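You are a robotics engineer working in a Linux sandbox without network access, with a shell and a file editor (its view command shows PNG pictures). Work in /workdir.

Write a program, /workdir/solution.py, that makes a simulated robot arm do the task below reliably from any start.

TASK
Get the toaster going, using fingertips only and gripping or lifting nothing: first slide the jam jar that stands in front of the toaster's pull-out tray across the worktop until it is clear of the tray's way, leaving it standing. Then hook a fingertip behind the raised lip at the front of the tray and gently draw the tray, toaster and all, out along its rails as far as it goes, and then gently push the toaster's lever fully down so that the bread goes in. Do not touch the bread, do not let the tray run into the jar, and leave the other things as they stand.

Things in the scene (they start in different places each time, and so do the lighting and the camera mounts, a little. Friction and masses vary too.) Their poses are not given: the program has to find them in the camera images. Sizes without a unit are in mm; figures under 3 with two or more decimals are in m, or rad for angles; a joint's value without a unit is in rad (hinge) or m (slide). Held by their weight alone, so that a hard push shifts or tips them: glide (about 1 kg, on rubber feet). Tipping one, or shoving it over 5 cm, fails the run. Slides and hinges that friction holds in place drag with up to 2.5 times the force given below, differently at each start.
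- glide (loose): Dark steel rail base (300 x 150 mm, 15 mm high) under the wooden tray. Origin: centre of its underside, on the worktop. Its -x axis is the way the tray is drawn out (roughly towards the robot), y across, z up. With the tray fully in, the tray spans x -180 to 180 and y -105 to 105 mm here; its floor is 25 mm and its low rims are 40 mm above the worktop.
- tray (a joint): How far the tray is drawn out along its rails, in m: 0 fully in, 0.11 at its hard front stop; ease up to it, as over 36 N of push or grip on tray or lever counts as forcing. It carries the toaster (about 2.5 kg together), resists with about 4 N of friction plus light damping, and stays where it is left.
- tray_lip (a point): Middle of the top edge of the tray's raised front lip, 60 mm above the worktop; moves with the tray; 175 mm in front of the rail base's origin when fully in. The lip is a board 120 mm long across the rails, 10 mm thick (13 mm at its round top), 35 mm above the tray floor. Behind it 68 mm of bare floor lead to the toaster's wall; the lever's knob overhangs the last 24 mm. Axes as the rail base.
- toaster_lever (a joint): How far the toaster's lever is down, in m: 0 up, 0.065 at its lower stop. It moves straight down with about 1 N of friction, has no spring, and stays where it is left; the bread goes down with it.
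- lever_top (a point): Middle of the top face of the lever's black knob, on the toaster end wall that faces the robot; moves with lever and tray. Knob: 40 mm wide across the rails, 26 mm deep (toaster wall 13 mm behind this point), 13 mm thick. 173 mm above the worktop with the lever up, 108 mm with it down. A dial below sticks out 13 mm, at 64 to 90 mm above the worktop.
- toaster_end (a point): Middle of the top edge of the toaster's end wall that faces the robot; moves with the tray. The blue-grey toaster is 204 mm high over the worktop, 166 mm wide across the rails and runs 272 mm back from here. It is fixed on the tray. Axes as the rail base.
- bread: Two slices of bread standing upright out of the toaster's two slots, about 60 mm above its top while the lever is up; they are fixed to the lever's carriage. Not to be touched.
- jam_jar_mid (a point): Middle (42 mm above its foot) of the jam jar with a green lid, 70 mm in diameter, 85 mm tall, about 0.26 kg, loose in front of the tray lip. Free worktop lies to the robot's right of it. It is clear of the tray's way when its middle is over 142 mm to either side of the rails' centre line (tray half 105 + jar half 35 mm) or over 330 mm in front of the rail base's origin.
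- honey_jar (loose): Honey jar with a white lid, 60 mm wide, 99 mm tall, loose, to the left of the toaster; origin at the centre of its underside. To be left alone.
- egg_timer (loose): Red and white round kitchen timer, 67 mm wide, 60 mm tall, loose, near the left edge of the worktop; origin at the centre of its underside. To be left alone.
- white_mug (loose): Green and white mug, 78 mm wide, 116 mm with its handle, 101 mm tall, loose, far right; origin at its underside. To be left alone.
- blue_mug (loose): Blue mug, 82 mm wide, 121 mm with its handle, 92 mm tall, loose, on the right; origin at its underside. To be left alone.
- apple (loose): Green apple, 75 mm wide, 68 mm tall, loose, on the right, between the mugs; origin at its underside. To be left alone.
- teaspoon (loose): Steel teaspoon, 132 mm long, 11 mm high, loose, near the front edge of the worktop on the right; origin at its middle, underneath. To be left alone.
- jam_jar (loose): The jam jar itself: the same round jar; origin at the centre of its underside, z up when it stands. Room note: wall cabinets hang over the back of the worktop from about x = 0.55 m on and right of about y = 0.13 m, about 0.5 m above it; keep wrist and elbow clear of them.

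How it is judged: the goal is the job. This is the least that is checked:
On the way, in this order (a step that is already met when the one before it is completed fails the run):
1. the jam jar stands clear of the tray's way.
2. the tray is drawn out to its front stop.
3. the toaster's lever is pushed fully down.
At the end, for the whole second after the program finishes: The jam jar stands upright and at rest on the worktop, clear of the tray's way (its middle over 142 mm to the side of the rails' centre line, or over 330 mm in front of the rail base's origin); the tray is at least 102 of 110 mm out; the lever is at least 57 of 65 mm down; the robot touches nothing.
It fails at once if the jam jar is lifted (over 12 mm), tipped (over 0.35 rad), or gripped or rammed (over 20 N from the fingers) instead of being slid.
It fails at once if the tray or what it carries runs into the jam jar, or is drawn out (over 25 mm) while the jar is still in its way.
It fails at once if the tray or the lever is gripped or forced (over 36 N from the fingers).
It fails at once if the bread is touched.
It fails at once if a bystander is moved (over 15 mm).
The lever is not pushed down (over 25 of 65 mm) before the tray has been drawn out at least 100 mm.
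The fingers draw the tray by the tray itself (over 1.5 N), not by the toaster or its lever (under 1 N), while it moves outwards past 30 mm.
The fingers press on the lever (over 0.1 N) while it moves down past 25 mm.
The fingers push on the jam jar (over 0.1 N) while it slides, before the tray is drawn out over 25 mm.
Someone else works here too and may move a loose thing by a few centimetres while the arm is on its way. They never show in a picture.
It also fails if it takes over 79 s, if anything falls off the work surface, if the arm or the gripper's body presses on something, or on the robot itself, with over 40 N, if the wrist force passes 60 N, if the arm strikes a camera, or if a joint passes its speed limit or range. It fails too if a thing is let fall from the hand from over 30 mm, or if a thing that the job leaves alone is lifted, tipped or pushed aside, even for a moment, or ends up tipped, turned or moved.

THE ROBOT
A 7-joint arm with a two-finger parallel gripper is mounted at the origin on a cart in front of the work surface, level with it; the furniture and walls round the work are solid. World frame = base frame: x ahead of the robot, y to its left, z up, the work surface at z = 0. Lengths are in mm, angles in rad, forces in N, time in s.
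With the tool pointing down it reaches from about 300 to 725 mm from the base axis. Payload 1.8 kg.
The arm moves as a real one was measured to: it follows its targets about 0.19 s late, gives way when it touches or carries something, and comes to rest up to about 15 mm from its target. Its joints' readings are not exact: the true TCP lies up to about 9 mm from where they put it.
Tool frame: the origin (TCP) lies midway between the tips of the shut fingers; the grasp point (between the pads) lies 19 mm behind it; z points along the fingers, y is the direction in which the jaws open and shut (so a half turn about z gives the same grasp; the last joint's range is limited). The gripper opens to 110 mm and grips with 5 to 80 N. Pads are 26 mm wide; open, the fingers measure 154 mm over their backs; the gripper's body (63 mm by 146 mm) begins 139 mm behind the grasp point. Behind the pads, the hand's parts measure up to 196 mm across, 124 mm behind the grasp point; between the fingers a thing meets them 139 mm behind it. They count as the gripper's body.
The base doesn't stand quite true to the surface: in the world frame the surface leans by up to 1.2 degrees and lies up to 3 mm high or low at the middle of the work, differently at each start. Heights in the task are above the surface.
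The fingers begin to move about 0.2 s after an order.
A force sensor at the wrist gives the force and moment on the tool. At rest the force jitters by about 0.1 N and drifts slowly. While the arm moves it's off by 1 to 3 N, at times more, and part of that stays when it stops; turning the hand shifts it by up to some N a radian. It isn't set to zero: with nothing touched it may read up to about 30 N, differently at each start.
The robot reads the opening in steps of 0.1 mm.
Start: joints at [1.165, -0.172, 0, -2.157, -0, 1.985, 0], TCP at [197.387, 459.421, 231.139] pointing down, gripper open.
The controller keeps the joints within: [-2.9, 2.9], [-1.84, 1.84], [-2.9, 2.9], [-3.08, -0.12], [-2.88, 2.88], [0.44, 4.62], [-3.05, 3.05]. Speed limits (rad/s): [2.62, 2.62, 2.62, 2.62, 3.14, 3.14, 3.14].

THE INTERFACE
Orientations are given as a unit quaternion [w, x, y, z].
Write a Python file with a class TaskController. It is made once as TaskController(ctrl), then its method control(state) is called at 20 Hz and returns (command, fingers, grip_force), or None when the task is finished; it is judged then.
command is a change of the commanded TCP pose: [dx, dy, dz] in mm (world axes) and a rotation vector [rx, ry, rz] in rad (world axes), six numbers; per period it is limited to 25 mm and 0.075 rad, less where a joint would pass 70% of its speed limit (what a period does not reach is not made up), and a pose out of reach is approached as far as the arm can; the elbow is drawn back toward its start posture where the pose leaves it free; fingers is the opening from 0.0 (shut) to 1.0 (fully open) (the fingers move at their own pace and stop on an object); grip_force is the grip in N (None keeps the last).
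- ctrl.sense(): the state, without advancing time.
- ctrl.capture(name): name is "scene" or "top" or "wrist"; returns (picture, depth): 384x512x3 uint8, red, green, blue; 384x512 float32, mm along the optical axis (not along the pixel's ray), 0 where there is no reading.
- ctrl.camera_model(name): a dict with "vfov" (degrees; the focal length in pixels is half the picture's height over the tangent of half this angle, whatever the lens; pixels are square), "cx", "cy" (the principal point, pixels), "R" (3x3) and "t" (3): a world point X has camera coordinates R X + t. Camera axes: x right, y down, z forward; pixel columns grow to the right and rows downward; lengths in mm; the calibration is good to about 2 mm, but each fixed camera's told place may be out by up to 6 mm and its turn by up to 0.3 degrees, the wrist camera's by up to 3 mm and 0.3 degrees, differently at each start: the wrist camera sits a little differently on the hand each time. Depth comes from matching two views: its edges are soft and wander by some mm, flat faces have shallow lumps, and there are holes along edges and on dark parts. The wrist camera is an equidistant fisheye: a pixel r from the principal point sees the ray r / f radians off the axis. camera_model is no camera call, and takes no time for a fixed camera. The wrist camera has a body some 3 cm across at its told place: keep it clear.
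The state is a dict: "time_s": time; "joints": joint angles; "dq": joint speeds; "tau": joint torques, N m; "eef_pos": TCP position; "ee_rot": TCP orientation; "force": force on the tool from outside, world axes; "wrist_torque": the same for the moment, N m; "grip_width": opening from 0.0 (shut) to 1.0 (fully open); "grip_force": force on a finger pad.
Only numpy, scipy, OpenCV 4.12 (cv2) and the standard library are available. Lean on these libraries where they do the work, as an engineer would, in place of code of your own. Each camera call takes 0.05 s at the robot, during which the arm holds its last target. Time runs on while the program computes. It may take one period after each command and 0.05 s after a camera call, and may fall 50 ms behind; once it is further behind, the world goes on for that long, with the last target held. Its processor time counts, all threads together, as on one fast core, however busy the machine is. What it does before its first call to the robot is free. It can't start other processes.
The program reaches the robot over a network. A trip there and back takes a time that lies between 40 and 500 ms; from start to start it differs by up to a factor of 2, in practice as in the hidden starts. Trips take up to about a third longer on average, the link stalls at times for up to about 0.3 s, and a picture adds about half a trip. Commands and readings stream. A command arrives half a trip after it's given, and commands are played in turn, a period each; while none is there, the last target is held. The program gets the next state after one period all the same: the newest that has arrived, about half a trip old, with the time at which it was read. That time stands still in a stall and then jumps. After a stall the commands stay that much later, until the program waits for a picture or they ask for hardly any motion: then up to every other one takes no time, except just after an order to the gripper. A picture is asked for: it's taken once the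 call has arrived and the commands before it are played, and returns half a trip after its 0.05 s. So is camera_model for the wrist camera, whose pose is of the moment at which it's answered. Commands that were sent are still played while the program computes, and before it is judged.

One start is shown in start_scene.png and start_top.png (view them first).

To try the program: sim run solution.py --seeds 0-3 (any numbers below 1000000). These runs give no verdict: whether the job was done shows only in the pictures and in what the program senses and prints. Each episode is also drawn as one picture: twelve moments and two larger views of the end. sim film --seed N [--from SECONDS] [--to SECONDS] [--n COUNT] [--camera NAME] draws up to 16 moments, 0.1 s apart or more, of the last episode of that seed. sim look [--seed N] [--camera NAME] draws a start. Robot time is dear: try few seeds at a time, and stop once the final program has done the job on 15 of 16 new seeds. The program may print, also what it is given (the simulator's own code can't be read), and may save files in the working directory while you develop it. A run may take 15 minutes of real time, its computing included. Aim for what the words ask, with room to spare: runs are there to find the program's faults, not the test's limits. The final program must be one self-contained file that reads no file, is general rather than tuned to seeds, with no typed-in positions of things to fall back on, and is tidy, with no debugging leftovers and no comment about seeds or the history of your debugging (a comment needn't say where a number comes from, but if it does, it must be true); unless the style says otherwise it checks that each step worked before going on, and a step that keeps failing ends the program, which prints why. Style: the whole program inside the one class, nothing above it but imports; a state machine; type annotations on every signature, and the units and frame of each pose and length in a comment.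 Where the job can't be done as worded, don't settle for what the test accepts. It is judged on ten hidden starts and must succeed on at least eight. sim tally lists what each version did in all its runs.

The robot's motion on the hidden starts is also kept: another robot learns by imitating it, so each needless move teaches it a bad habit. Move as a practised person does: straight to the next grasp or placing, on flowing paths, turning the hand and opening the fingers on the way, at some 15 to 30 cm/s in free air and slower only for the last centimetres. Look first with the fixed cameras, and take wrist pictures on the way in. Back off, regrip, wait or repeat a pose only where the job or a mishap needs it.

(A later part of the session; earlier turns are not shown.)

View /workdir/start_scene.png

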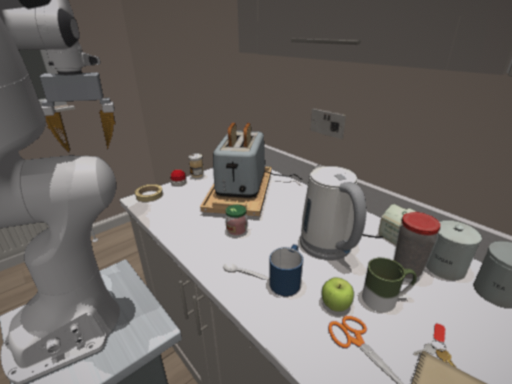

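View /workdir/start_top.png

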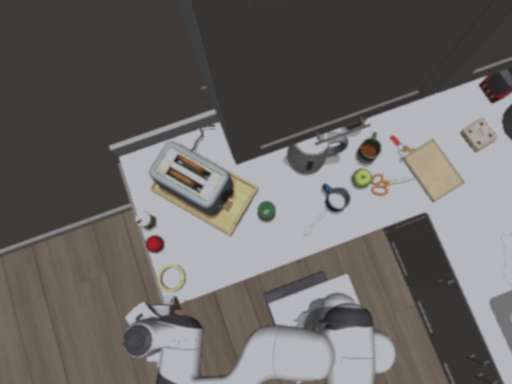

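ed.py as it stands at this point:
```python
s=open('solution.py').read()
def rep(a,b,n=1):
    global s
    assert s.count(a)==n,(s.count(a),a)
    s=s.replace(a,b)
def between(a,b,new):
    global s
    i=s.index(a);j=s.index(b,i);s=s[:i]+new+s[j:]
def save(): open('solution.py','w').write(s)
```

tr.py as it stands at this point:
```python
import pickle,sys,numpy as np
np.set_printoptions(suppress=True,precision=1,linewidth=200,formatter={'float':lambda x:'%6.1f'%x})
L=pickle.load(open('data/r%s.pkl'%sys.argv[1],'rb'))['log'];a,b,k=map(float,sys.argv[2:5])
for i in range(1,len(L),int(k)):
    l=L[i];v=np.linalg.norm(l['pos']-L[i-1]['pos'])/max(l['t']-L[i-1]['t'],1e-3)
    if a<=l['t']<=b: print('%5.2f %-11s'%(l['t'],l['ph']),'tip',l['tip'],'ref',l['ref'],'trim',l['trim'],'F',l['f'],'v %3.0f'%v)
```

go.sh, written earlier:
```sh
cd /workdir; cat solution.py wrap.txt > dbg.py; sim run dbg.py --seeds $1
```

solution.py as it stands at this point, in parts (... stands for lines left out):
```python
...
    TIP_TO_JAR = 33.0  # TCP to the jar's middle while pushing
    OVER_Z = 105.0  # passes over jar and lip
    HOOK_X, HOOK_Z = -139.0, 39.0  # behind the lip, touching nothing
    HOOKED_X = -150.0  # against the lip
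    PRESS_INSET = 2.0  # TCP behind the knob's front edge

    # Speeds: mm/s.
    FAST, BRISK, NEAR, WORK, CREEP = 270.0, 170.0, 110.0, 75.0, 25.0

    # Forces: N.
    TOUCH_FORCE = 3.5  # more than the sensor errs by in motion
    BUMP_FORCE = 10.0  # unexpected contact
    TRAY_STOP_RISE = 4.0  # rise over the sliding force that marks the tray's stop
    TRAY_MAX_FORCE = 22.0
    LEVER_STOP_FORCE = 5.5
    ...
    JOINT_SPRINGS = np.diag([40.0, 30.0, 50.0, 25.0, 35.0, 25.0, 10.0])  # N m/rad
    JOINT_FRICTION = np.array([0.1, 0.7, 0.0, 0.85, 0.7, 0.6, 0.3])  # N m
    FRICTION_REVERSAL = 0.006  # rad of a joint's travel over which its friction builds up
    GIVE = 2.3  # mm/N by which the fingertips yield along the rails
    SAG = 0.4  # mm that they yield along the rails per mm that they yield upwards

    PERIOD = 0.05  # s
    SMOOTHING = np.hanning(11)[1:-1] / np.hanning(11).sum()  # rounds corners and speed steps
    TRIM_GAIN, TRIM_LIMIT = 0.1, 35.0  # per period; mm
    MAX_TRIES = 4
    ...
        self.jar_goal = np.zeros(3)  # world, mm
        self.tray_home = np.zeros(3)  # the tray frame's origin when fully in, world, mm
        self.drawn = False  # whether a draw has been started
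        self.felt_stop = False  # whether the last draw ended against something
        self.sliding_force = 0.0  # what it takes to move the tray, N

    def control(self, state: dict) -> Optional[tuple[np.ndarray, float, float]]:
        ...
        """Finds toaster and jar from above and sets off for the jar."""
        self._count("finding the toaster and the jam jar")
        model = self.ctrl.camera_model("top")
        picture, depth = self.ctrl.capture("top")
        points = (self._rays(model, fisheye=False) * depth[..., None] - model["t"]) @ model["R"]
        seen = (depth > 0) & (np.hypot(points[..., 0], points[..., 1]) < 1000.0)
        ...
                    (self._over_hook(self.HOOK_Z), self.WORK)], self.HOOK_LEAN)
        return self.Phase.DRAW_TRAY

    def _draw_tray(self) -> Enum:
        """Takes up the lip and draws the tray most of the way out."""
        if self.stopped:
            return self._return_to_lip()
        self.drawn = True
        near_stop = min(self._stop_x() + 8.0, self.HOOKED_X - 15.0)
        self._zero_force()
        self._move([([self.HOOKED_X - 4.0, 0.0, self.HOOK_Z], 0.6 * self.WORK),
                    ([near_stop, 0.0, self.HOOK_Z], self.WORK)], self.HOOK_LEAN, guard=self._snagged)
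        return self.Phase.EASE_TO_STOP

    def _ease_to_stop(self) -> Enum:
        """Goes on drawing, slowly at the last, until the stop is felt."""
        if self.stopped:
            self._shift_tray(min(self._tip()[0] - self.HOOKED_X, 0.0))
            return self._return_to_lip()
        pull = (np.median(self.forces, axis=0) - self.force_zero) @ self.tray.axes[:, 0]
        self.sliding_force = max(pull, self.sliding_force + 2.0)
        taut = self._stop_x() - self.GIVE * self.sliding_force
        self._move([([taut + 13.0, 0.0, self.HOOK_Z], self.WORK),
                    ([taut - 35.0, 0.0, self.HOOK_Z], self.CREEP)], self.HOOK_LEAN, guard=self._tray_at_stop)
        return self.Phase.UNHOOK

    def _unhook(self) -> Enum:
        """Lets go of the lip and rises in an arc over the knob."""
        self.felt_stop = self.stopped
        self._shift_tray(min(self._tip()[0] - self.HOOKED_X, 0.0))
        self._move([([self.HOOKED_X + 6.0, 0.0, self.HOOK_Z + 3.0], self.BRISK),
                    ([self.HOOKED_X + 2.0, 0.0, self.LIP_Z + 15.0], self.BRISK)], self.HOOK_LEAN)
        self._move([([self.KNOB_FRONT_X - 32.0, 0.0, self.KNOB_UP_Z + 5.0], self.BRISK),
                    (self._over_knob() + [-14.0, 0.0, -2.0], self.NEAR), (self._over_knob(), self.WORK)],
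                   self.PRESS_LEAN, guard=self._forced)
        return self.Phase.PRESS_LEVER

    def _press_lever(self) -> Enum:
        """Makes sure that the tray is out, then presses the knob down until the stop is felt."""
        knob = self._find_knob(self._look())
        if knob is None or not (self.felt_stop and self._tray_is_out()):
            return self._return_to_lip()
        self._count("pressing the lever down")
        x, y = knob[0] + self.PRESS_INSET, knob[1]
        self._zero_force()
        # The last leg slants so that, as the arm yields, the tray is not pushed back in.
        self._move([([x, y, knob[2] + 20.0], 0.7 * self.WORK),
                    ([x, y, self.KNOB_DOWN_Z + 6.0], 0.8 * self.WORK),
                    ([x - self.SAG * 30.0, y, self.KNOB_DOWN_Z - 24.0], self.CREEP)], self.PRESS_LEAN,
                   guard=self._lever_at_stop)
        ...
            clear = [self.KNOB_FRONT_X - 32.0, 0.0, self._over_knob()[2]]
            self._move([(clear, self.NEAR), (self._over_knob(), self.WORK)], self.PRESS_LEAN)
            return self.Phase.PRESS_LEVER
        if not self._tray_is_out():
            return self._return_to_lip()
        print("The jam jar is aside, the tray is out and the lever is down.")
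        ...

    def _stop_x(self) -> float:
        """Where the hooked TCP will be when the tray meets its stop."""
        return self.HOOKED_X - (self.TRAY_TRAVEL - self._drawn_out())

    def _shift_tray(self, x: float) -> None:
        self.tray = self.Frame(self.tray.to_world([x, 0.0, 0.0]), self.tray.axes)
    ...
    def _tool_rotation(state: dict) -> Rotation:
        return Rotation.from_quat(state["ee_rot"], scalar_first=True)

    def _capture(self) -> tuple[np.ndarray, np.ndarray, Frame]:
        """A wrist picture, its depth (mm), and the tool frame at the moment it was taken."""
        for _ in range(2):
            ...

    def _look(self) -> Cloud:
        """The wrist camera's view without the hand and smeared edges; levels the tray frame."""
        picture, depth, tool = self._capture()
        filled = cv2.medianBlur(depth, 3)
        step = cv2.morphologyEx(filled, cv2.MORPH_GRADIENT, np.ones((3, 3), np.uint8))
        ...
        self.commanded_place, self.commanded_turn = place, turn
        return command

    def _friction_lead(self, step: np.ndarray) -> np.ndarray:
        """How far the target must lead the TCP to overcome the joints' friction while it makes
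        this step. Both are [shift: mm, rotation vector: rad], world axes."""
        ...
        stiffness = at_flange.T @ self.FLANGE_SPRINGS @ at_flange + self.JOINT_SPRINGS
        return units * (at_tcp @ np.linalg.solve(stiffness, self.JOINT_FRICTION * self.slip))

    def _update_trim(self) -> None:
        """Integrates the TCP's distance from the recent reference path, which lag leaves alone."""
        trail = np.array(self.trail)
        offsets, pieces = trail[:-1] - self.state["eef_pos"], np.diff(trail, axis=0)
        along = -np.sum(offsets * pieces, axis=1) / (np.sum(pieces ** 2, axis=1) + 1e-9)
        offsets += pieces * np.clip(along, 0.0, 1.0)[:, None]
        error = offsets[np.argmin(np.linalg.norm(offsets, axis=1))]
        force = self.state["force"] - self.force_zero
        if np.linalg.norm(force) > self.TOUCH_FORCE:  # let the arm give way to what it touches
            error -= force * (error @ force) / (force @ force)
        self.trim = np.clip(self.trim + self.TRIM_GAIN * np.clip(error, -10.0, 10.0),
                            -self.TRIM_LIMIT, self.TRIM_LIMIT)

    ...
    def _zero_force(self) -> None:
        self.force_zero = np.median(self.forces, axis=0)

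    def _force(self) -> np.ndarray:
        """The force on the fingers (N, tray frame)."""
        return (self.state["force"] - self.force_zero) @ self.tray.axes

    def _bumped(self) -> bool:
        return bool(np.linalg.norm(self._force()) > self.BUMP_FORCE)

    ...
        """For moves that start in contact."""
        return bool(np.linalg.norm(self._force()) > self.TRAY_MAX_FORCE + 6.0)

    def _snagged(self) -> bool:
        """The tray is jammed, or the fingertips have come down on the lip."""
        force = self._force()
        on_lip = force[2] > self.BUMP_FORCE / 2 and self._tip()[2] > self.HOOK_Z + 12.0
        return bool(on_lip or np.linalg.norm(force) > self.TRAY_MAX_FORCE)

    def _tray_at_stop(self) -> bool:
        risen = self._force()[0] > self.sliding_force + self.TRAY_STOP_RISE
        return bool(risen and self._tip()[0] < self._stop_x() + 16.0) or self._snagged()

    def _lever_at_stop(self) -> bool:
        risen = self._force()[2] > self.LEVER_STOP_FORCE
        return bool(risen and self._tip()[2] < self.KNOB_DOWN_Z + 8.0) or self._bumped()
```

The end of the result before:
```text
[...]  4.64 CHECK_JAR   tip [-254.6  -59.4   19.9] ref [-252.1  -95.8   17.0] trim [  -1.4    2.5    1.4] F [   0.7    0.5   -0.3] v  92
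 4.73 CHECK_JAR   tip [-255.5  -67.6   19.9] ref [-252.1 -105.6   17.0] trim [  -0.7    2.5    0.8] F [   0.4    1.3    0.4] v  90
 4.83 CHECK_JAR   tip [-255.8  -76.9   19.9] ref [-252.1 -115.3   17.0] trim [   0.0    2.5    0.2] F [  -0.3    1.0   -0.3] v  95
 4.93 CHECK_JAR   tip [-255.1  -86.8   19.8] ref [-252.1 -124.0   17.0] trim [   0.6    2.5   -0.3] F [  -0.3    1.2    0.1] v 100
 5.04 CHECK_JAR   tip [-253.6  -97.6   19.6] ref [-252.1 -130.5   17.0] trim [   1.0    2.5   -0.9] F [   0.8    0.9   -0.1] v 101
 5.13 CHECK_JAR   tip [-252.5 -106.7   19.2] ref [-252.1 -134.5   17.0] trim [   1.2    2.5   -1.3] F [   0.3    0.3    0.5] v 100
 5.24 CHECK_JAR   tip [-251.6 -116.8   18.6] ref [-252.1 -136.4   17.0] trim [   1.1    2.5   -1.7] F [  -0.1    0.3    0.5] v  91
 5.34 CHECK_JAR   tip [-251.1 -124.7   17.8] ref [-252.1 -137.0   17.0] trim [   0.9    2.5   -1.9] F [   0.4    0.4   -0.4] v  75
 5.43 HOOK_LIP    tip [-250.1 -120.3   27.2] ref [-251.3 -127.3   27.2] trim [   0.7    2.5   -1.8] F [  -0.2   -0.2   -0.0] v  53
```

```bash
cd /workdir; python3 - <<'E'
from ed import *
between("    def _draw_tray","    def _press_lever",'''    def _draw_tray(self) -> Enum:
        """Takes up the lip and draws the tray most of the way out.

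        The rail base slips at little more than the rails' friction, so the fingertips also
        bear down lightly on the tray, which gives its feet more hold.
        """
        if self.stopped:
            return self._return_to_lip()
        self.drawn = True
        self.hooked_x = self.HOOKED_X
        self._zero_force()
        self._move([([self.HOOKED_X - 6.0, 0.0, self.HOOK_Z - 2.0], 0.6 * self.WORK),
                    ([self.HOOKED_X - 28.0, 0.0, self.DRAW_Z], self.WORK),
                    ([min(self._stop_x() - 4.0, self.HOOKED_X - 30.0), 0.0, self.DRAW_Z], self.WORK)],
                   self.HOOK_LEAN, guard=self._feel_for_lip)
        return self.Phase.EASE_TO_STOP

    def _ease_to_stop(self) -> Enum:
        """Goes on drawing, slowly at the last, until the tray is at its stop."""
        if self.stopped:
            self._follow_tray()
            return self._return_to_lip()
        self.sliding_force = max(self._force(len(self.forces))[0], self.sliding_force)
        taut = self._stop_x() - self.GIVE * self.sliding_force
        slow_from = min(taut + 8.0, self.tray.to_local(self._last_pose()[:3])[0])
        self._move([([slow_from, 0.0, self.DRAW_Z], self.WORK),
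                    ([taut - 40.0, 0.0, self.DRAW_Z], self.CREEP)],
                   self.HOOK_LEAN, guard=self._tray_at_stop)
        return self.Phase.UNHOOK

    def _unhook(self) -> Enum:
        """Lets go of the lip and rises in an arc over the knob."""
        self._follow_tray()
        self._move([([self.HOOKED_X + 6.0, 0.0, self.HOOK_Z], self.BRISK),
                    ([self.HOOKED_X + 2.0, 0.0, self.LIP_Z + 15.0], self.BRISK)], self.HOOK_LEAN)
        self._move([([self.KNOB_FRONT_X - 32.0, 0.0, self.KNOB_UP_Z + 5.0], self.BRISK),
                    (self._over_knob() + [-14.0, 0.0, -2.0], self.NEAR), (self._over_knob(), self.WORK)],
                   self.PRESS_LEAN, guard=self._forced)
        return self.Phase.PRESS_LEVER

''')
rep("not (self.felt_stop and self._tray_is_out())","not self._tray_is_out()")
rep("        self.felt_stop = False  # whether the last draw ended against something\n","        self.hooked_x = self.HOOKED_X  # where the TCP felt the lip, tray frame, mm\n")
rep("    HOOKED_X = -150.0  # against the lip\n","    HOOKED_X = -152.0  # against the lip\n    DRAW_Z = 13.0  # aimed at below the tray's floor: the arm yields and bears down by some 6 N\n")
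rep("return self.HOOKED_X - (self.TRAY_TRAVEL - self._drawn_out())\n",'''return self.hooked_x - (self.TRAY_TRAVEL - self._drawn_out())

    def _follow_tray(self) -> None:
        """Moves the tray frame as far as the hooked fingertips have drawn the tray."""
        self._shift_tray(min(self._tip()[0] - self.hooked_x, 0.0))
''')
rep("TRAY_STOP_RISE = 4.0","TRAY_STOP_RISE = 1.3")
rep("GIVE = 2.3  # mm/N by which the fingertips yield along the rails","GIVE = 3.7  # mm/N by which the fingertips trail their target as they draw")
rep("75.0, 25.0","75.0, 20.0")
rep("self.KNOB_DOWN_Z + 6.0], 0.8","self.KNOB_DOWN_Z + 6.0], 0.8")
rep("self.KNOB_DOWN_Z + 8.0) or","self.KNOB_DOWN_Z + 12.0) or")
between("    def _snagged","    def _lever_at_stop",'''    def _snagged(self) -> bool:
        """The tray is jammed, or the fingertips have come down on the lip."""
        force = self._force()
        on_lip = force[2] > self.BUMP_FORCE / 2 and self._tip()[2] > self.LIP_Z - 6.0
        return bool(on_lip or np.linalg.norm(force) > self.TRAY_MAX_FORCE)

    def _feel_for_lip(self) -> bool:
        """Notes where the pull begins."""
        x = self._tip()[0]
        if self._force()[0] < self.TOUCH_FORCE and abs(x - self.HOOKED_X) < 8.0:
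            self.hooked_x = x
        return self._snagged()

    def _tray_at_stop(self) -> bool:
        """A slight rise of the pull at the end of the travel, or a clear one near it. Beyond
        the travel's end, further pulling would only drag the rail base."""
        rise, to_go = self._force(2)[0] - self.sliding_force, self._tip()[0] - self._stop_x()
        return bool(to_go < -4.0 or (to_go < 7.0 and rise > self.TRAY_STOP_RISE)
                    or (to_go < 20.0 and rise > 4 * self.TRAY_STOP_RISE)) or self._snagged()

''')
between("    def _force(self)","    def _bumped",'''    def _force(self, readings: int = 1) -> np.ndarray:
        """The force on the fingers over the last readings (N, tray frame)."""
        return (np.median(list(self.forces)[-readings:], axis=0) - self.force_zero) @ self.tray.axes

''')
between('''        force = self.state["force"] - self.force_zero''',"        self.trim = np.clip","")
rep('''which lag leaves alone."""
''','''which lag leaves alone."""
        if np.linalg.norm(self._force()) > self.TOUCH_FORCE:
            return  # the arm is to give way to what it touches
''')
# picture timing
between("    def _capture","    def _look",'''    def _capture(self, camera: str) -> tuple[np.ndarray, np.ndarray, Frame]:
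        """A picture, its depth (mm), and the tool frame at the moment it was taken."""
        for _ in range(2):
            before = self.ctrl.sense()
            picture, depth = self.ctrl.capture(camera)
            self.state = self.ctrl.sense()
            took = max(self.state["time_s"] - before["time_s"], self.EXPOSURE)
            self.shortest_capture = min(self.shortest_capture, took)
            moved = self.state["eef_pos"] - before["eef_pos"]
            if took < self.shortest_capture + 0.17 or np.linalg.norm(moved) < 6.0:
                break  # otherwise the link stalled and the picture's moment is uncertain
        # A prompt call takes the exposure and three half trips; the picture is older than the
        # newest reading by the exposure and one. Go back that far along a parabola.
        age = self.EXPOSURE + (self.shortest_capture - self.EXPOSURE) / 3
        rotation = self._tool_rotation(self.state)
        change = np.r_[moved, (rotation * self._tool_rotation(before).inv()).as_rotvec()]
        velocity = self.METRES_TO_MM * (self._jacobians()[1] @ self.state["dq"])
        since = velocity * age + (change - velocity * took) * (age / took) ** 2
        return picture, depth, self.Frame(self.state["eef_pos"] - since[:3],
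                                          (Rotation.from_rotvec(-since[3:]) * rotation).as_matrix())

''')
rep("= self._capture()",'= self._capture("wrist")')
rep('picture, depth = self.ctrl.capture("top")','picture, depth, _ = self._capture("top")')
between("    def _friction_lead","    def _update_trim",'''    def _jacobians(self) -> tuple[np.ndarray, np.ndarray]:
        """The arm's Jacobians at the flange and at the TCP (m and rad per rad, world axes)."""
        place, axes, joint_places, joint_axes = np.zeros(3), np.eye(3), [], []
        for (a, d, alpha), angle in zip(self.LINKS, self.state["joints"]):
            place = place + a * axes[:, 0]
            axes = axes @ Rotation.from_euler("XZ", [alpha * np.pi / 2, angle]).as_matrix()
            place = place + d * axes[:, 2]
            joint_places.append(place)
            joint_axes.append(axes[:, 2])
        at_flange, at_tcp = (np.hstack([np.cross(joint_axes, point - joint_places), joint_axes]).T
                             for point in (place, self.state["eef_pos"] / 1000.0))
        return at_flange, at_tcp

    def _friction_lead(self, step: np.ndarray) -> np.ndarray:
        """How far the target must lead the TCP to overcome the joints' friction while it makes
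        this step. Both are [shift: mm, rotation vector: rad], world axes."""
        at_flange, at_tcp = self._jacobians()
        joint_step = np.linalg.pinv(at_tcp) @ (step / self.METRES_TO_MM)
        self.slip = np.clip(self.slip + joint_step / self.FRICTION_REVERSAL, -1.0, 1.0)
        stiffness = at_flange.T @ self.FLANGE_SPRINGS @ at_flange + self.JOINT_SPRINGS
        joint_lead = np.linalg.solve(stiffness, self.JOINT_FRICTION * self.slip)
        return self.METRES_TO_MM * (at_tcp @ joint_lead)

''')
rep("    PERIOD = 0.05  # s\n","    METRES_TO_MM = np.repeat([1000.0, 1.0], 3)  # for [shift, rotation vector]\n    PERIOD = 0.05  # s\n    EXPOSURE = 0.05  # s that a picture takes at the robot\n")
save()
w=open('wrap.txt').read()
w=w.replace("def _capture(s):\n        r=super()._capture();","def _capture(s,n):\n        t0=s.ctrl.sense()['time_s'];r=super()._capture(n);s.tk=s.state['time_s']-t0;").replace("'trim',s.trim)","'trim',s.trim,'cap %.2f'%s.tk,'hk %.1f sl %.1f'%(s.hooked_x,s.sliding_force))")
open('wrap.txt','w').write(w)
E
sh go.sh 4-5;  for k in 12962 2722; do echo $k; python3 tr.py $k 8.1 17 2 | cut -c1-5,18-200; done
```

```text
seed 4: ran (17.69 s)
  peaks (forces smoothed over 0.04 s; joint_speed as a share of its limit): {'wrist_N': 11.93, 'joint_speed': 0.32}
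  printed:
     0.03 SURVEY      ->APPROACH_JAR      tip [-253.9  439.3  231.7] lip [526.1 159.1  57.1] 37.6 jar [469.7 115.9] [-245.2   -0.2] goal [-688.2  194.4] out 0.0 trim [0. 0. 0.] cap 0.12 hk -152.0 sl 0.0
     1.26 APPROACH_JAR->PUSH_JAR          tip [-263.3  242.   133.1] lip [540.1 167.1  70.2] 38.4 jar [487.1 125.2] [-242.8    0.3] goal [-242.8 -170. ] out 0.0 trim [-4.5 -4.6  1.6] cap 0.12 hk -152.0 sl 0.0
     2.33 PUSH_JAR    ->CHECK_JAR         tip [-242.8   87.1   36.1] lip [538.1 166.6  67.1] 38.7 jar [486.  123.8] [-242.5   -0.6] goal [-242.5 -170. ] out 0.0 trim [-0.7  1.6 -2.4] cap 0.12 hk -152.0 sl 0.0
     5.20 CHECK_JAR   ->HOOK_LIP          tip [-240.3 -134.    19. ] lip [536.5 161.5  64.1] 39.2 jar [594.4  -9.3] [-237.8 -168.6] goal [-239.3 -166.3] out 0.0 trim [-1.4 -0.6 -0.9] cap 0.44 hk -152.0 sl 0.0
     6.98 HOOK_LIP    ->DRAW_TRAY         tip [-183.8  -15.1  106.3] lip [539.4 160.9  65.5] 38.7 jar [596.3 -11.2] [-237.9 -169.3] goal [-239.6 -164.3] out 0.0 trim [-8.2 -3.3  0.1] cap 0.13 hk -152.0 sl 0.0
     7.91 DRAW_TRAY   ->EASE_TO_STOP      tip [-153.3   -1.5   73. ] lip [539.4 160.9  65.5] 38.7 jar [596.3 -11.2] [-237.9 -169.3] goal [-239.6 -164.3] out 0.0 trim [-2.  -1.5  1.7] cap 0.13 hk -152.0 sl 0.0
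     9.92 EASE_TO_STOP->UNHOOK            tip [-197.1   -2.8   33.6] lip [539.4 160.9  65.5] 38.7 jar [596.3 -11.2] [-237.9 -169.3] goal [-239.6 -164.3] out 0.0 trim [-0.1  2.2  2.9] cap 0.13 hk -151.1 sl 8.5
    10.77 UNHOOK      ->PRESS_LEVER  STOP tip [-151.1   -2.7   33.6] lip [459.   96.5  66.1] 38.7 jar [596.3 -11.2] [-134.9 -169.3] goal [-136.5 -164.3] out 103.0 trim [-0.1  2.2  2.9] cap 0.13 hk -151.1 sl 8.5
          knob [-124.    -6.8  172.8]
    12.30 PRESS_LEVER ->LEAVE_LEVER       tip [-148.8   -0.7  199.6] lip [455.2  94.   67. ] 38.7 jar [596.3 -11.2] [-129.8 -169.3] goal [-131.4 -164.3] out 108.1 trim [-5.  -4.   3.8] cap 0.20 hk -151.1 sl 8.5
    15.20 LEAVE_LEVER ->CHECK_LEVER  STOP tip [-123.    -6.6  107.4] lip [455.2  94.   67. ] 38.7 jar [596.3 -11.2] [-129.8 -169.3] goal [-131.4 -164.3] out 108.1 trim [-3.2  0.9  0. ] cap 0.20 hk -151.1 sl 8.5
          knob [-124.    -5.8  107.8]
    The jam jar is aside, the tray is out and the lever is down.
    16.20 CHECK_LEVER ->DONE              tip [-144.4   -5.8  159. ] lip [455.5  94.2  65.8] 38.7 jar [596.3 -11.2] [-130.3 -169.3] goal [-132.  -164.3] out 107.6 trim [-4.7 -0.7  0. ] cap 0.17 hk -151.1 sl 8.5
    key 12962
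      maxF before CHECK_JAR 1.9  maxF before DRAW_TRAY 1.1  maxF before EASE_TO_STOP 11.3  maxF before UNHOOK 11.3  maxF before LEAVE_LEVER 5.6  maxF before PRESS_LEVER 11.8  maxF before CHECK_LEVER 9.3
seed 5: ran (18.0 s)
  peaks (forces smoothed over 0.04 s; joint_speed as a share of its limit): {'wrist_N': 12.65, 'joint_speed': 0.27}
  printed:
     0.02 SURVEY      ->APPROACH_JAR      tip [-295.   395.3  232.4] lip [527.8 214.4  55. ] 36.3 jar [475.7 161.4] [-248.6  -12.8] goal [-727.6  138.6] out 0.0 trim [0. 0. 0.] cap 0.10 hk -152.0 sl 0.0
     1.18 APPROACH_JAR->PUSH_JAR          tip [-276.5  206.9  125.3] lip [545.5 218.7  69. ] 37.2 jar [491.7 167.4] [-250.8   -8.4] goal [-250.8 -170. ] out 0.0 trim [-3.  -3.4  0.2] cap 0.43 hk -152.0 sl 0.0
     2.57 PUSH_JAR    ->CHECK_JAR         tip [-247.5   76.4   37.1] lip [543.  221.7  66.5] 37.5 jar [490.1 167.9] [-251.4  -10.8] goal [-251.4 -170. ] out 0.0 trim [ 3.1  4.1 -1. ] cap 0.23 hk -152.0 sl 0.0
     5.34 CHECK_JAR   ->HOOK_LIP          tip [-247.3 -133.7   17.7] lip [541.3 218.3  64.2] 37.8 jar [588.3  40.9] [-248.  -169.2] goal [-248.5 -168. ] out 0.0 trim [-0.5  1.4 -1.7] cap 0.18 hk -152.0 sl 0.0
     6.91 HOOK_LIP    ->DRAW_TRAY         tip [-182.7  -12.9  108.5] lip [543.9 216.9  64.7] 37.0 jar [590.2  37.5] [-247.1 -171.1] goal [-247.2 -165.9] out 0.0 trim [-7.7 -3.1  0.8] cap 0.13 hk -152.0 sl 0.0
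     7.84 DRAW_TRAY   ->EASE_TO_STOP      tip [-152.7   -4.1   73.5] lip [543.9 216.9  64.7] 37.0 jar [590.2  37.5] [-247.1 -171.1] goal [-247.2 -165.9] out 0.0 trim [-1.3 -0.8  1.9] cap 0.13 hk -152.0 sl 0.0
     9.85 EASE_TO_STOP->UNHOOK            tip [-188.4   -1.6   31.4] lip [543.9 216.9  64.7] 37.0 jar [590.2  37.5] [-247.1 -171.1] goal [-247.2 -165.9] out 0.0 trim [-0.2  3.1  3.2] cap 0.13 hk -152.3 sl 8.1
    11.09 UNHOOK      ->PRESS_LEVER  STOP tip [-152.3   -2.1   31.7] lip [457.2 151.6  62.7] 37.0 jar [590.2  37.5] [-138.6 -171.1] goal [-138.6 -165.9] out 108.5 trim [-0.2  3.1  3.2] cap 0.13 hk -152.3 sl 8.1
          knob [-124.    -5.   173.8]
    12.64 PRESS_LEVER ->LEAVE_LEVER       tip [-152.6   -2.3  194.2] lip [454.4 150.   63.5] 37.0 jar [590.2  37.5] [-135.  -171.1] goal [-135.  -165.9] out 112.1 trim [-5.1 -8.   4.2] cap 0.25 hk -152.3 sl 8.1
    15.45 LEAVE_LEVER ->CHECK_LEVER  STOP tip [-122.3   -3.9  108.5] lip [454.4 150.   63.5] 37.0 jar [590.2  37.5] [-135.  -171.1] goal [-135.  -165.9] out 112.1 trim [-1.4  2.1 -0.8] cap 0.25 hk -152.3 sl 8.1
          knob [-124.    -4.5  108.6]
    The jam jar is aside, the tray is out and the lever is down.
    16.44 CHECK_LEVER ->DONE              tip [-142.    -4.2  157.9] lip [455.  150.3  62.9] 37.0 jar [590.2  37.5] [-135.8 -171.1] goal [-135.9 -165.9] out 111.3 trim [-3.5  0.3 -1.2] cap 0.24 hk -152.3 sl 8.1
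    key 2722
      maxF before CHECK_JAR 3.2  maxF before DRAW_TRAY 1.1  maxF before EASE_TO_STOP 10.0  maxF before UNHOOK 9.9  maxF before LEAVE_LEVER 5.6  maxF before PRESS_LEVER 13.1  maxF before CHECK_LEVER 9.6
seed 4 drawn, picture: /workdir/pics/film_16_4.png
seed 5 drawn, picture: /workdir/pics/film_16_5.png
2 run
12962
 8.11P tip [-147.6   -0.6   59.1] ref [-142.2    0.0   39.9] trim [  -0.1    0.6    2.3] F [  -0.6    0.4   -0.4] v  75
 8.22P tip [-144.7    0.0   51.9] ref [-145.8    0.0   38.4] trim [   0.5    0.6    2.4] F [  -0.1    0.5   -0.2] v  71
 8.32P tip [-143.4    0.4   45.7] ref [-150.2    0.0   37.8] trim [   1.0    0.6    2.5] F [   0.4    0.7   -0.6] v  61
 8.42P tip [-143.6    0.4   41.3] ref [-154.8    0.0   36.8] trim [   1.4    0.5    2.3] F [  -0.2    0.7   -0.7] v  37
 8.51P tip [-145.2   -0.1   39.5] ref [-159.5    0.0   34.2] trim [   1.4    0.5    2.1] F [  -0.3    0.8   -0.3] v  26
 8.61P tip [-147.5   -1.3   37.9] ref [-164.4    0.0   29.9] trim [   1.4    0.7    2.1] F [  -0.2    0.1   -0.1] v  34
 8.72P tip [-151.0   -2.4   35.5] ref [-169.5    0.0   24.5] trim [   1.4    1.1    2.4] F [  -0.0    0.6   -0.1] v  43
 8.82P tip [-151.2   -2.9   34.7] ref [-174.7    0.0   19.2] trim [   1.3    1.7    3.0] F [   2.4    0.6    1.8] v   5
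 8.92P tip [-151.0   -3.0   34.3] ref [-180.5   -0.0   15.2] trim [   1.3    1.7    3.0] F [   4.0    0.8    3.1] v   5
 9.02P tip [-150.7   -3.1   33.7] ref [-187.2    0.0   13.4] trim [   1.3    1.7    3.0] F [   5.4    0.8    4.3] v   7
 9.11P tip [-150.4   -3.2   33.4] ref [-194.5    0.0   13.0] trim [   1.3    1.7    3.0] F [   6.9    1.1    5.8] v   3
 9.21P tip [-150.6   -3.1   33.6] ref [-202.0    0.0   13.0] trim [   1.3    1.7    3.0] F [   8.7    1.4    5.8] v   5
 9.31P tip [-152.9   -3.1   33.7] ref [-209.6    0.0   13.0] trim [   1.3    1.7    3.0] F [   9.1    1.6    5.7] v  30
 9.42P tip [-158.5   -3.1   33.7] ref [-217.1    0.0   13.0] trim [   1.3    1.7    3.0] F [   9.3    2.2    5.5] v  57
 9.52P tip [-165.4   -3.0   33.7] ref [-224.6    0.0   13.0] trim [   1.3    1.7    3.0] F [   9.2    1.6    5.8] v  73
 9.61P tip [-172.6   -3.0   33.7] ref [-232.1    0.0   13.0] trim [   1.3    1.7    3.0] F [   8.7    1.7    5.6] v  80
 9.72P tip [-181.3   -2.9   33.7] ref [-239.7    0.0   13.0] trim [   1.3    1.7    3.0] F [   8.7    2.3    6.2] v  81
 9.82P tip [-189.3   -2.8   33.6] ref [-247.2    0.0   13.0] trim [   1.3    1.7    3.0] F [   8.5    1.8    5.9] v  80
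 9.92 tip [-197.1   -2.8   33.6] ref [-254.7    0.0   13.0] trim [   1.3    1.7    3.0] F [   8.3    2.0    6.0] v  78
10.01 tip [-204.2   -2.7   33.6] ref [-262.2    0.0   13.0] trim [   1.3    1.7    3.0] F [   8.3    2.0    6.2] v  76
10.10 tip [-211.1   -2.6   33.6] ref [-269.7    0.0   13.0] trim [   1.3    1.7    3.0] F [   8.5    2.4    5.7] v  75
10.21 tip [-219.1   -2.5   33.6] ref [-276.9    0.0   13.0] trim [   1.3    1.7    3.0] F [   9.2    2.1    6.1] v  74
10.31 tip [-226.5   -2.5   33.6] ref [-282.6    0.0   13.0] trim [   1.3    1.7    3.0] F [   8.6    1.6    5.7] v  74
10.40 tip [-233.3   -2.4   33.6] ref [-286.2    0.0   13.0] trim [   1.3    1.7    3.0] F [   8.7    2.4    5.9] v  74
10.52 tip [-241.7   -2.4   33.6] ref [-288.5    0.0   13.0] trim [   1.3    1.7    3.0] F [   8.1    2.0    5.4] v  71
10.62 tip [-248.1   -2.4   33.5] ref [-290.5   -0.0   13.0] trim [   1.3    1.7    3.0] F [   7.7    1.8    5.7] v  61
10.72 tip [-253.0   -2.3   33.5] ref [-292.5    0.0   13.0] trim [   1.3    1.7    3.0] F [   9.7    1.0    2.6] v  46
10.81 tip [-151.6   -2.9   33.7] ref [-188.6    0.0   13.5] trim [   1.3    1.7    3.0] F [  10.6    0.7    2.4] v  13
10.92 tip [-152.1   -3.2   33.7] ref [-184.0    0.0   16.2] trim [   1.3    1.7    3.0] F [  11.4    1.3    3.0] v   4
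11.01 tip [-152.2   -3.3   33.7] ref [-173.7    0.0   22.4] trim [   1.3    1.7    3.0] F [  11.0    1.3    2.9] v   0
11.12 tip [-152.0   -3.3   33.9] ref [-160.8    0.0   31.5] trim [   1.3    1.7    3.0] F [   8.4    0.9    1.9] v   4
11.22 tip [-152.0   -3.1   34.3] ref [-151.7    0.0   43.2] trim [   1.3    1.7    3.0] F [   5.2   -1.0   -0.9] v   6
11.32 tip [-152.2   -1.9   35.1] ref [-148.8    0.0   58.1] trim [   0.6    2.2    3.4] F [   0.0   -0.0   -0.7] v  20
11.42 tip [-151.5    0.7   37.4] ref [-149.7    0.0   74.9] trim [   0.1    2.1    3.7] F [  -0.9    0.6   -1.3] v  42
11.51 tip [-147.8    1.8   43.6] ref [-150.9    0.0   91.8] trim [  -0.6    1.8    4.0] F [   0.5    0.3   -1.6] v  91
11.61 tip [-144.1    2.1   55.4] ref [-152.0    0.0  108.7] trim [  -1.5    1.4    4.1] F [   0.0    0.6   -1.1] v 136
11.72 tip [-143.0    1.9   72.9] ref [-152.9    0.0  125.5] trim [  -2.7    1.0    4.0] F [   0.7    0.6   -1.0] v 170
11.82 tip [-144.2    1.3   91.5] ref [-153.9    0.0  142.3] trim [  -4.0    0.7    3.9] F [  -0.2   -0.1   -0.5] v 190
11.91 tip [-146.4    0.9  109.2] ref [-154.7    0.0  158.9] trim [  -5.2    0.5    3.9] F [  -1.0    0.3    0.3] v 194
12.01 tip [-149.3    0.7  127.8] ref [-154.3    0.0  173.9] trim [  -6.0    0.4    3.8] F [  -0.7   -0.4    0.5] v 187
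12.11 tip [-152.3    0.8  145.6] ref [-152.0    0.0  186.3] trim [  -6.5    0.2    3.8] F [  -0.5    0.1   -0.2] v 178
12.21 tip [-154.8    0.9  162.4] ref [-147.9    0.0  195.7] trim [  -6.6    0.0    3.8] F [  -0.9    0.6    0.1] v 167
12.30 tip [-152.3   -0.3  176.0] ref [-139.2   -1.5  201.0] trim [  -6.0   -0.2    3.4] F [  -0.9    0.1   -0.2] v 151
12.61 tip [-145.4   -1.2  205.1] ref [-133.2   -1.8  203.0] trim [  -5.0   -0.3    2.4] F [   0.7    0.2    0.7] v  47
12.70 tip [-144.3   -1.6  205.4] ref [-128.4   -2.8  201.6] trim [  -4.1   -0.3    1.4] F [  -0.4   -0.0    0.2] v   7
12.80 tip [-142.6   -1.9  205.5] ref [-125.3   -4.4  198.1] trim [  -3.4   -0.2    0.5] F [  -0.6   -0.3   -0.3] v  27
12.90 tip [-137.6   -2.6  205.7] ref [-123.3   -5.8  193.5] trim [  -3.0   -0.0   -0.3] F [  -0.2    0.0    0.6] v  58
13.00 tip [-132.0   -3.9  203.8] ref [-122.3   -6.6  188.3] trim [  -3.0    0.3   -0.6] F [   0.7    0.0    0.7] v  58
13.11 tip [-128.7   -5.2  198.7] ref [-122.0   -6.8  182.4] trim [  -2.7    0.7   -0.5] F [   0.5   -0.2    0.1] v  60
13.21 tip [-126.5   -6.5  192.3] ref [-122.0   -6.8  176.4] trim [  -2.0    0.8   -0.3] F [   0.7   -0.2   -0.3] v  70
13.31 tip [-124.7   -7.4  186.2] ref [-122.0   -6.8  170.4] trim [  -1.5    0.9   -0.2] F [   0.5    0.4    0.5] v  62
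13.41 tip [-123.4   -8.2  180.6] ref [-122.0   -6.8  164.4] trim [  -1.1    1.2   -0.2] F [   0.4    0.2    0.1] v  58
13.51 tip [-122.7   -8.6  174.9] ref [-122.0   -6.8  158.4] trim [  -0.9    1.5   -0.2] F [   0.1   -0.1    0.1] v  57
13.60 tip [-122.4   -8.7  169.9] ref [-122.0   -6.8  152.4] trim [  -0.8    1.9   -0.2] F [  -0.2    0.3    0.9] v  54
13.71 tip [-122.3   -8.4  164.1] ref [-122.0   -6.8  146.4] trim [  -0.8    2.2   -0.2] F [  -0.3    0.2    1.0] v  54
13.80 tip [-122.2   -8.1  159.1] ref [-122.0   -6.8  140.4] trim [  -0.7    2.5   -0.2] F [  -0.4   -0.4    1.0] v  56
13.90 tip [-122.1   -7.9  153.3] ref [-122.0   -6.8  134.3] trim [  -0.7    2.7   -0.2] F [  -0.0   -0.1    0.9] v  59
14.01 tip [-121.9   -7.6  146.8] ref [-122.0   -6.8  128.3] trim [  -0.7    2.9   -0.2] F [  -0.1    0.0    1.6] v  60
14.10 tip [-121.9   -7.4  141.3] ref [-122.0   -6.8  122.4] trim [  -0.8    3.0   -0.2] F [   0.2   -0.1    0.7] v  61
14.20 tip [-121.7   -7.2  135.3] ref [-122.2   -6.8  117.2] trim [  -0.8    3.1   -0.2] F [  -0.5   -0.6    1.1] v  60
14.31 tip [-121.7   -6.9  128.8] ref [-122.6   -6.8  113.4] trim [  -0.9    3.1   -0.2] F [  -0.1    0.0    0.6] v  60
14.41 tip [-121.6   -6.8  123.0] ref [-123.2   -6.8  111.0] trim [  -0.9    3.1   -0.2] F [   0.2   -0.7    0.9] v  57
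14.51 tip [-121.6   -6.6  117.9] ref [-123.9   -6.8  109.1] trim [  -1.0    3.0   -0.2] F [   0.1   -0.7    1.2] v  49
14.61 tip [-121.7   -6.5  114.0] ref [-124.7   -6.8  107.3] trim [  -1.2    3.0   -0.2] F [   0.4   -0.4    1.0] v  35
14.71 tip [-121.9   -6.4  111.5] ref [-125.4   -6.8  105.4] trim [  -1.4    2.9   -0.2] F [   0.5    0.2    0.5] v  23
14.80 tip [-122.3   -6.4  109.9] ref [-126.2   -6.8  103.5] trim [  -1.6    2.8   -0.1] F [   0.5   -0.4    1.0] v  17
14.90 tip [-123.0   -6.5  108.4] ref [-126.9   -6.8  101.7] trim [  -1.8    2.7    0.0] F [   0.7   -0.1    0.7] v  17
15.01 tip [-123.0   -6.6  107.7] ref [-127.7   -6.8   99.8] trim [  -1.9    2.7    0.1] F [  -0.2    0.7    4.1] v   4
15.11 tip [-123.0   -6.6  107.6] ref [-128.4   -6.8   98.0] trim [  -1.9    2.7    0.1] F [  -0.4    0.9    4.8] v   2
15.20 tip [-123.0   -6.6  107.4] ref [-128.8   -6.8   97.1] trim [  -1.9    2.7    0.1] F [  -0.9    1.1    6.7] v   3
15.31 tip [-123.0   -6.7  107.1] ref [-128.6   -6.8   98.8] trim [  -1.9    2.7    0.1] F [  -1.2    1.6    8.3] v   2
15.41 tip [-123.0   -6.7  107.1] ref [-128.3   -6.8  104.3] trim [  -1.9    2.7    0.1] F [  -1.5    1.8    8.9] v   1
15.50 tip [-122.9   -6.7  107.3] ref [-128.4   -6.7  113.3] trim [  -1.9    2.7    0.1] F [  -1.3    1.8    7.4] v   2
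15.61 tip [-122.9   -6.7  107.9] ref [-130.5   -6.7  123.5] trim [  -2.5    2.7    0.1] F [  -0.2    1.0    3.3] v   7
15.69 tip [-123.4   -6.7  108.8] ref [-134.8   -6.6  133.3] trim [  -3.5    2.7    0.1] F [   0.2    0.2    0.4] v  15
15.80 tip [-126.0   -6.4  111.6] ref [-140.0   -6.6  142.9] trim [  -4.1    2.7    0.0] F [   0.3    0.2   -0.7] v  44
15.91 tip [-129.3   -6.3  118.6] ref [-144.5   -6.6  151.0] trim [  -4.2    2.6    0.0] F [   0.5   -0.2   -0.9] v  81
15.98 tip [-132.3   -6.3  125.6] ref [-147.1   -6.6  155.8] trim [  -4.0    2.5    0.1] F [  -0.1   -0.2   -0.9] v 106
16.11 tip [-137.8   -6.4  139.3] ref [-147.9   -6.6  157.3] trim [  -4.0    2.4    0.1] F [   0.0   -0.2   -0.3] v 118
16.20 tip [-141.0   -6.3  149.8] ref [-148.1   -6.5  158.5] trim [  -4.1    2.4    0.0] F [  -0.3    0.2    0.5] v 102
2722
 8.10P tip [-145.4   -1.0   55.6] ref [-145.8    0.0   38.4] trim [   1.0    1.8    2.5] F [   0.3    0.7   -0.1] v  74
 8.25P tip [-143.1    0.1   45.9] ref [-150.2    0.0   37.8] trim [   1.5    1.9    2.6] F [   0.8    0.9   -0.4] v  67
 8.33P tip [-143.2    0.3   42.0] ref [-154.8    0.0   36.8] trim [   1.8    1.8    2.4] F [   0.4    0.7   -0.3] v  41
 8.44P tip [-143.4    0.0   39.9] ref [-159.5    0.0   34.2] trim [   1.9    1.8    2.3] F [   0.5    0.4   -0.5] v  10
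 8.55P tip [-144.0   -0.5   39.3] ref [-164.4    0.0   29.9] trim [   2.0    1.9    2.2] F [   0.7    0.6    0.1] v  11
 8.65P tip [-145.8   -1.0   38.0] ref [-169.5    0.0   24.5] trim [   2.0    2.0    2.2] F [   0.8    0.5    0.1] v  27
 8.74P tip [-148.7   -1.4   36.1] ref [-174.7    0.0   19.2] trim [   2.0    2.3    2.5] F [   0.7    0.2    0.0] v  41
 8.85P tip [-152.9   -1.5   33.2] ref [-180.5    0.0   15.2] trim [   1.9    2.5    2.8] F [   3.9    1.4    2.1] v  48
 8.94P tip [-152.3   -1.6   32.6] ref [-187.2   -0.0   13.4] trim [   1.8    2.6    3.2] F [   3.1    0.7    2.4] v   8
 9.04P tip [-151.9   -1.6   31.8] ref [-194.5    0.0   13.0] trim [   1.8    2.6    3.2] F [   4.5    1.0    3.5] v   9
 9.14P tip [-151.6   -1.6   31.1] ref [-202.0   -0.0   13.0] trim [   1.8    2.6    3.2] F [   6.1    1.0    4.9] v   6
 9.24P tip [-151.5   -1.6   31.2] ref [-209.6    0.0   13.0] trim [   1.8    2.6    3.2] F [   8.0    1.0    4.7] v   3
 9.28P tip [-151.9   -1.5   31.3] ref [-217.1    0.0   13.0] trim [   1.8    2.6    3.2] F [   8.0    1.2    5.0] v   0
 9.45P tip [-158.3   -1.5   31.4] ref [-224.6    0.0   13.0] trim [   1.8    2.6    3.2] F [   8.3    1.7    4.9] v  38
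 9.55P tip [-164.9   -1.6   31.4] ref [-232.1    0.0   13.0] trim [   1.8    2.6    3.2] F [   8.3    1.7    4.7] v  69
 9.64P tip [-171.8   -1.6   31.5] ref [-239.7    0.0   13.0] trim [   1.8    2.6    3.2] F [   8.1    1.4    5.1] v  77
 9.74P tip [-179.8   -1.6   31.5] ref [-247.2    0.0   13.0] trim [   1.8    2.6    3.2] F [   8.3    1.1    5.0] v  80
 9.85 tip [-188.4   -1.6   31.4] ref [-254.7    0.0   13.0] trim [   1.8    2.6    3.2] F [   7.9    1.5    5.4] v  79
 9.94 tip [-195.6   -1.6   31.5] ref [-262.2    0.0   13.0] trim [   1.8    2.6    3.2] F [   7.8    1.8    4.8] v  78
10.04 tip [-203.3   -1.7   31.5] ref [-269.7    0.0   13.0] trim [   1.8    2.6    3.2] F [   7.8    1.8    5.6] v  77
10.15 tip [-211.5   -1.7   31.5] ref [-276.8    0.0   13.0] trim [   1.8    2.6    3.2] F [   8.1    1.7    5.3] v  76
10.24 tip [-218.5   -1.7   31.5] ref [-282.5    0.0   13.0] trim [   1.8    2.6    3.2] F [   7.6    1.6    4.9] v  76
10.35 tip [-226.7   -1.8   31.5] ref [-286.1    0.0   13.0] trim [   1.8    2.6    3.2] F [   7.9    2.1    5.4] v  75
10.45 tip [-234.2   -1.8   31.5] ref [-288.4    0.0   13.0] trim [   1.8    2.6    3.2] F [   7.9    2.0    5.1] v  75
10.55 tip [-241.4   -1.8   31.5] ref [-290.4    0.0   13.0] trim [   1.8    2.6    3.2] F [   7.5    1.3    5.1] v  71
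10.65 tip [-247.8   -1.8   31.5] ref [-292.4    0.0   13.0] trim [   1.8    2.6    3.2] F [   7.3    1.2    4.7] v  61
10.74 tip [-252.5   -1.8   31.5] ref [-294.4    0.0   13.0] trim [   1.8    2.6    3.2] F [   7.2    0.8    4.7] v  48
10.85 tip [-256.4   -1.8   31.5] ref [-296.4    0.0   13.0] trim [   1.8    2.6    3.2] F [   7.1    0.5    4.8] v  32
10.95 tip [-258.9   -1.9   31.5] ref [-298.4    0.0   13.0] trim [   1.8    2.6    3.2] F [   7.3    0.4    4.9] v  23
11.05 tip [-260.8   -1.9   31.5] ref [-300.4    0.0   13.0] trim [   1.8    2.6    3.2] F [   8.8    0.6    3.5] v  19
11.15 tip [-152.3   -2.1   31.7] ref [-191.0    0.0   13.5] trim [   1.8    2.6    3.2] F [  11.4    2.2    1.1] v   0
11.24 tip [-152.3   -2.1   31.7] ref [-186.2    0.0   16.2] trim [   1.8    2.6    3.2] F [  11.9    2.4    2.0] v   1
11.33 tip [-152.3   -2.1   31.7] ref [-175.5    0.0   22.3] trim [   1.8    2.6    3.2] F [  12.8    2.1    1.2] v   1
11.44 tip [-152.3   -2.1   31.8] ref [-162.0    0.0   31.1] trim [   1.8    2.6    3.2] F [  12.6    2.0    1.0] v   0
11.54 tip [-152.1   -2.1   31.9] ref [-152.1    0.0   42.8] trim [   1.8    2.6    3.2] F [  10.3    1.8    0.3] v   5
11.64 tip [-152.0   -1.8   32.2] ref [-148.9    0.0   57.7] trim [   1.8    2.6    3.2] F [   7.0   -0.9   -1.1] v   4
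11.75 tip [-152.3   -0.6   33.1] ref [-149.6    0.0   74.7] trim [   1.4    2.7    3.6] F [   0.5   -0.3   -0.7] v  19
11.85 tip [-151.9    2.3   35.1] ref [-150.9    0.0   91.8] trim [   0.6    2.5    4.1] F [  -0.6    0.2   -0.6] v  38
11.94 tip [-147.9    3.9   41.0] ref [-152.0    0.0  108.7] trim [  -0.2    1.7    4.6] F [   0.4    0.4   -1.1] v  95
12.05 tip [-142.7    4.8   53.7] ref [-152.9    0.0  125.5] trim [  -1.3    0.8    4.8] F [   1.0    0.6   -0.8] v 137
12.15 tip [-140.9    5.1   69.5] ref [-153.9    0.0  142.3] trim [  -2.9   -0.2    4.7] F [   0.6    0.5    0.2] v 167
12.24 tip [-141.6    4.7   86.4] ref [-154.7    0.0  158.9] trim [  -4.7   -1.1    4.6] F [   0.5    0.2    0.4] v 190
12.35 tip [-144.0    3.9  107.5] ref [-154.3    0.0  173.9] trim [  -6.3   -2.0    4.5] F [   0.7    0.7    0.1] v 197
12.45 tip [-146.9    3.0  126.6] ref [-152.0    0.0  186.3] trim [  -7.6   -2.6    4.4] F [   0.1    0.2   -0.3] v 191
12.54 tip [-149.9    2.1  143.2] ref [-147.9    0.0  195.7] trim [  -8.6   -3.1    4.4] F [   0.2   -0.1   -0.4] v 182
12.64 tip [-150.5    0.3  159.4] ref [-140.0   -1.2  200.9] trim [  -8.3   -3.2    4.0] F [  -0.2   -0.4   -0.4] v 169
12.99 tip [-150.2   -3.8  202.7] ref [-134.0   -1.4  202.9] trim [  -7.1   -2.7    3.1] F [   0.0    0.7    0.9] v  77
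13.09 tip [-148.6   -5.0  206.0] ref [-128.9   -2.2  201.6] trim [  -5.8   -2.0    1.7] F [  -0.0    0.5    0.1] v  27
13.20 tip [-146.5   -5.6  207.3] ref [-125.4   -3.3  198.2] trim [  -4.6   -1.1    0.3] F [  -0.2    0.5   -0.6] v  30
13.29 tip [-141.7   -5.8  207.4] ref [-123.3   -4.4  193.6] trim [  -3.9   -0.2   -0.9] F [  -0.1    0.8    0.2] v  59
13.40 tip [-135.0   -6.2  204.8] ref [-122.2   -4.9  188.3] trim [  -3.7    0.8   -1.6] F [   0.5    0.8    0.6] v  66
13.49 tip [-131.4   -6.4  199.9] ref [-122.0   -5.0  182.4] trim [  -3.5    1.7   -1.3] F [   0.4    0.2    0.6] v  68
13.60 tip [-128.3   -6.7  192.3] ref [-122.0   -5.0  176.4] trim [  -2.5    2.2   -1.1] F [   0.5    0.7    0.1] v  78
13.70 tip [-126.2   -6.9  185.5] ref [-122.0   -5.0  170.4] trim [  -1.7    2.6   -1.0] F [   0.4    0.3   -0.5] v  69
13.80 tip [-124.6   -6.7  179.4] ref [-122.0   -5.0  164.4] trim [  -1.0    3.0   -1.0] F [   0.4    0.3   -0.1] v  61
13.90 tip [-123.5   -6.2  173.8] ref [-122.0   -5.0  158.4] trim [  -0.7    3.2   -1.0] F [   0.1    0.2    1.1] v  57
13.99 tip [-123.1   -5.9  169.2] ref [-122.0   -5.0  152.3] trim [  -0.5    3.4   -1.0] F [  -0.4   -0.1    1.5] v  50
14.10 tip [-123.0   -5.7  163.7] ref [-122.0   -5.0  146.3] trim [  -0.3    3.6   -1.0] F [  -0.7    0.8    1.2] v  51
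14.19 tip [-122.9   -5.5  158.7] ref [-122.0   -5.0  140.3] trim [  -0.1    3.7   -1.0] F [  -0.5    0.4    1.5] v  56
14.29 tip [-122.8   -5.3  152.8] ref [-122.0   -5.0  134.3] trim [   0.1    3.7   -1.0] F [  -0.5   -0.1    0.9] v  59
14.39 tip [-122.7   -5.1  146.8] ref [-122.0   -5.0  128.3] trim [   0.2    3.8   -1.0] F [  -0.6   -0.3    1.0] v  61
14.49 tip [-122.5   -4.8  140.6] ref [-122.0   -5.0  122.4] trim [   0.3    3.7   -1.0] F [  -0.6    0.1    1.3] v  62
14.60 tip [-122.4   -4.6  134.0] ref [-122.2   -5.0  117.2] trim [   0.4    3.7   -1.0] F [  -0.7    0.1    1.1] v  61
14.70 tip [-122.3   -4.4  128.0] ref [-122.6   -5.0  113.4] trim [   0.5    3.6   -1.0] F [  -0.6    0.2    1.1] v  60
14.79 tip [-122.3   -4.2  122.6] ref [-123.2   -5.0  111.0] trim [   0.6    3.4   -1.0] F [  -0.9    0.1    1.0] v  58
14.90 tip [-122.3   -4.0  116.9] ref [-124.0   -5.0  109.1] trim [   0.6    3.2   -1.0] F [  -0.6    0.2    0.5] v  49
14.99 tip [-122.3   -3.9  113.3] ref [-124.7   -5.0  107.3] trim [   0.6    3.0   -1.0] F [   0.0    0.6    1.0] v  36
15.09 tip [-122.4   -3.9  110.6] ref [-125.4   -5.0  105.4] trim [   0.4    2.8   -0.9] F [   0.1    1.0    0.9] v  23
15.20 tip [-122.4   -3.9  108.9] ref [-126.2   -5.0  103.5] trim [   0.2    2.5   -0.8] F [  -0.5    1.2    2.7] v  14
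15.26 tip [-122.3   -3.9  108.7] ref [-126.9   -5.0  101.7] trim [   0.2    2.5   -0.8] F [  -1.2    1.3    4.2] v   3
15.39 tip [-122.3   -3.9  108.5] ref [-127.7   -5.0   99.8] trim [   0.2    2.5   -0.8] F [  -1.2    1.6    5.2] v   1
15.49 tip [-122.3   -3.9  108.5] ref [-127.6   -5.0  100.4] trim [   0.2    2.5   -0.8] F [  -1.5    1.7    6.0] v   0
15.59 tip [-122.3   -4.0  108.3] ref [-127.4   -4.8  103.7] trim [   0.2    2.5   -0.8] F [  -1.8    1.8    6.9] v   2
15.69 tip [-122.3   -3.9  108.1] ref [-127.3   -4.5  110.9] trim [   0.2    2.5   -0.8] F [  -2.2    2.1    9.1] v   2
15.79 tip [-122.2   -3.9  108.2] ref [-128.6   -4.1  120.6] trim [   0.2    2.5   -0.8] F [  -2.3    2.2    8.3] v   2
15.90 tip [-122.1   -4.0  108.5] ref [-132.0   -3.9  130.3] trim [   0.2    2.5   -0.8] F [  -2.6    1.8    5.7] v   5
15.98 tip [-122.2   -3.9  109.1] ref [-136.9   -3.9  139.7] trim [  -0.4    2.5   -0.8] F [  -0.9    1.1    2.1] v   9
16.10 tip [-122.9   -4.0  110.9] ref [-141.8   -3.9  148.6] trim [  -1.3    2.4   -0.8] F [   0.3    0.3   -0.3] v  22
16.20 tip [-124.7   -4.1  115.3] ref [-145.4   -3.9  155.1] trim [  -1.9    2.3   -0.9] F [   0.6    0.3   -1.1] v  58
16.30 tip [-127.7   -4.1  123.2] ref [-147.0   -3.9  158.0] trim [  -2.3    2.3   -1.0] F [   0.7   -0.1   -0.4] v  92
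16.40 tip [-131.5   -4.3  133.7] ref [-147.3   -3.9  158.5] trim [  -2.6    2.4   -1.1] F [   0.1   -0.2   -0.2] v 116
```

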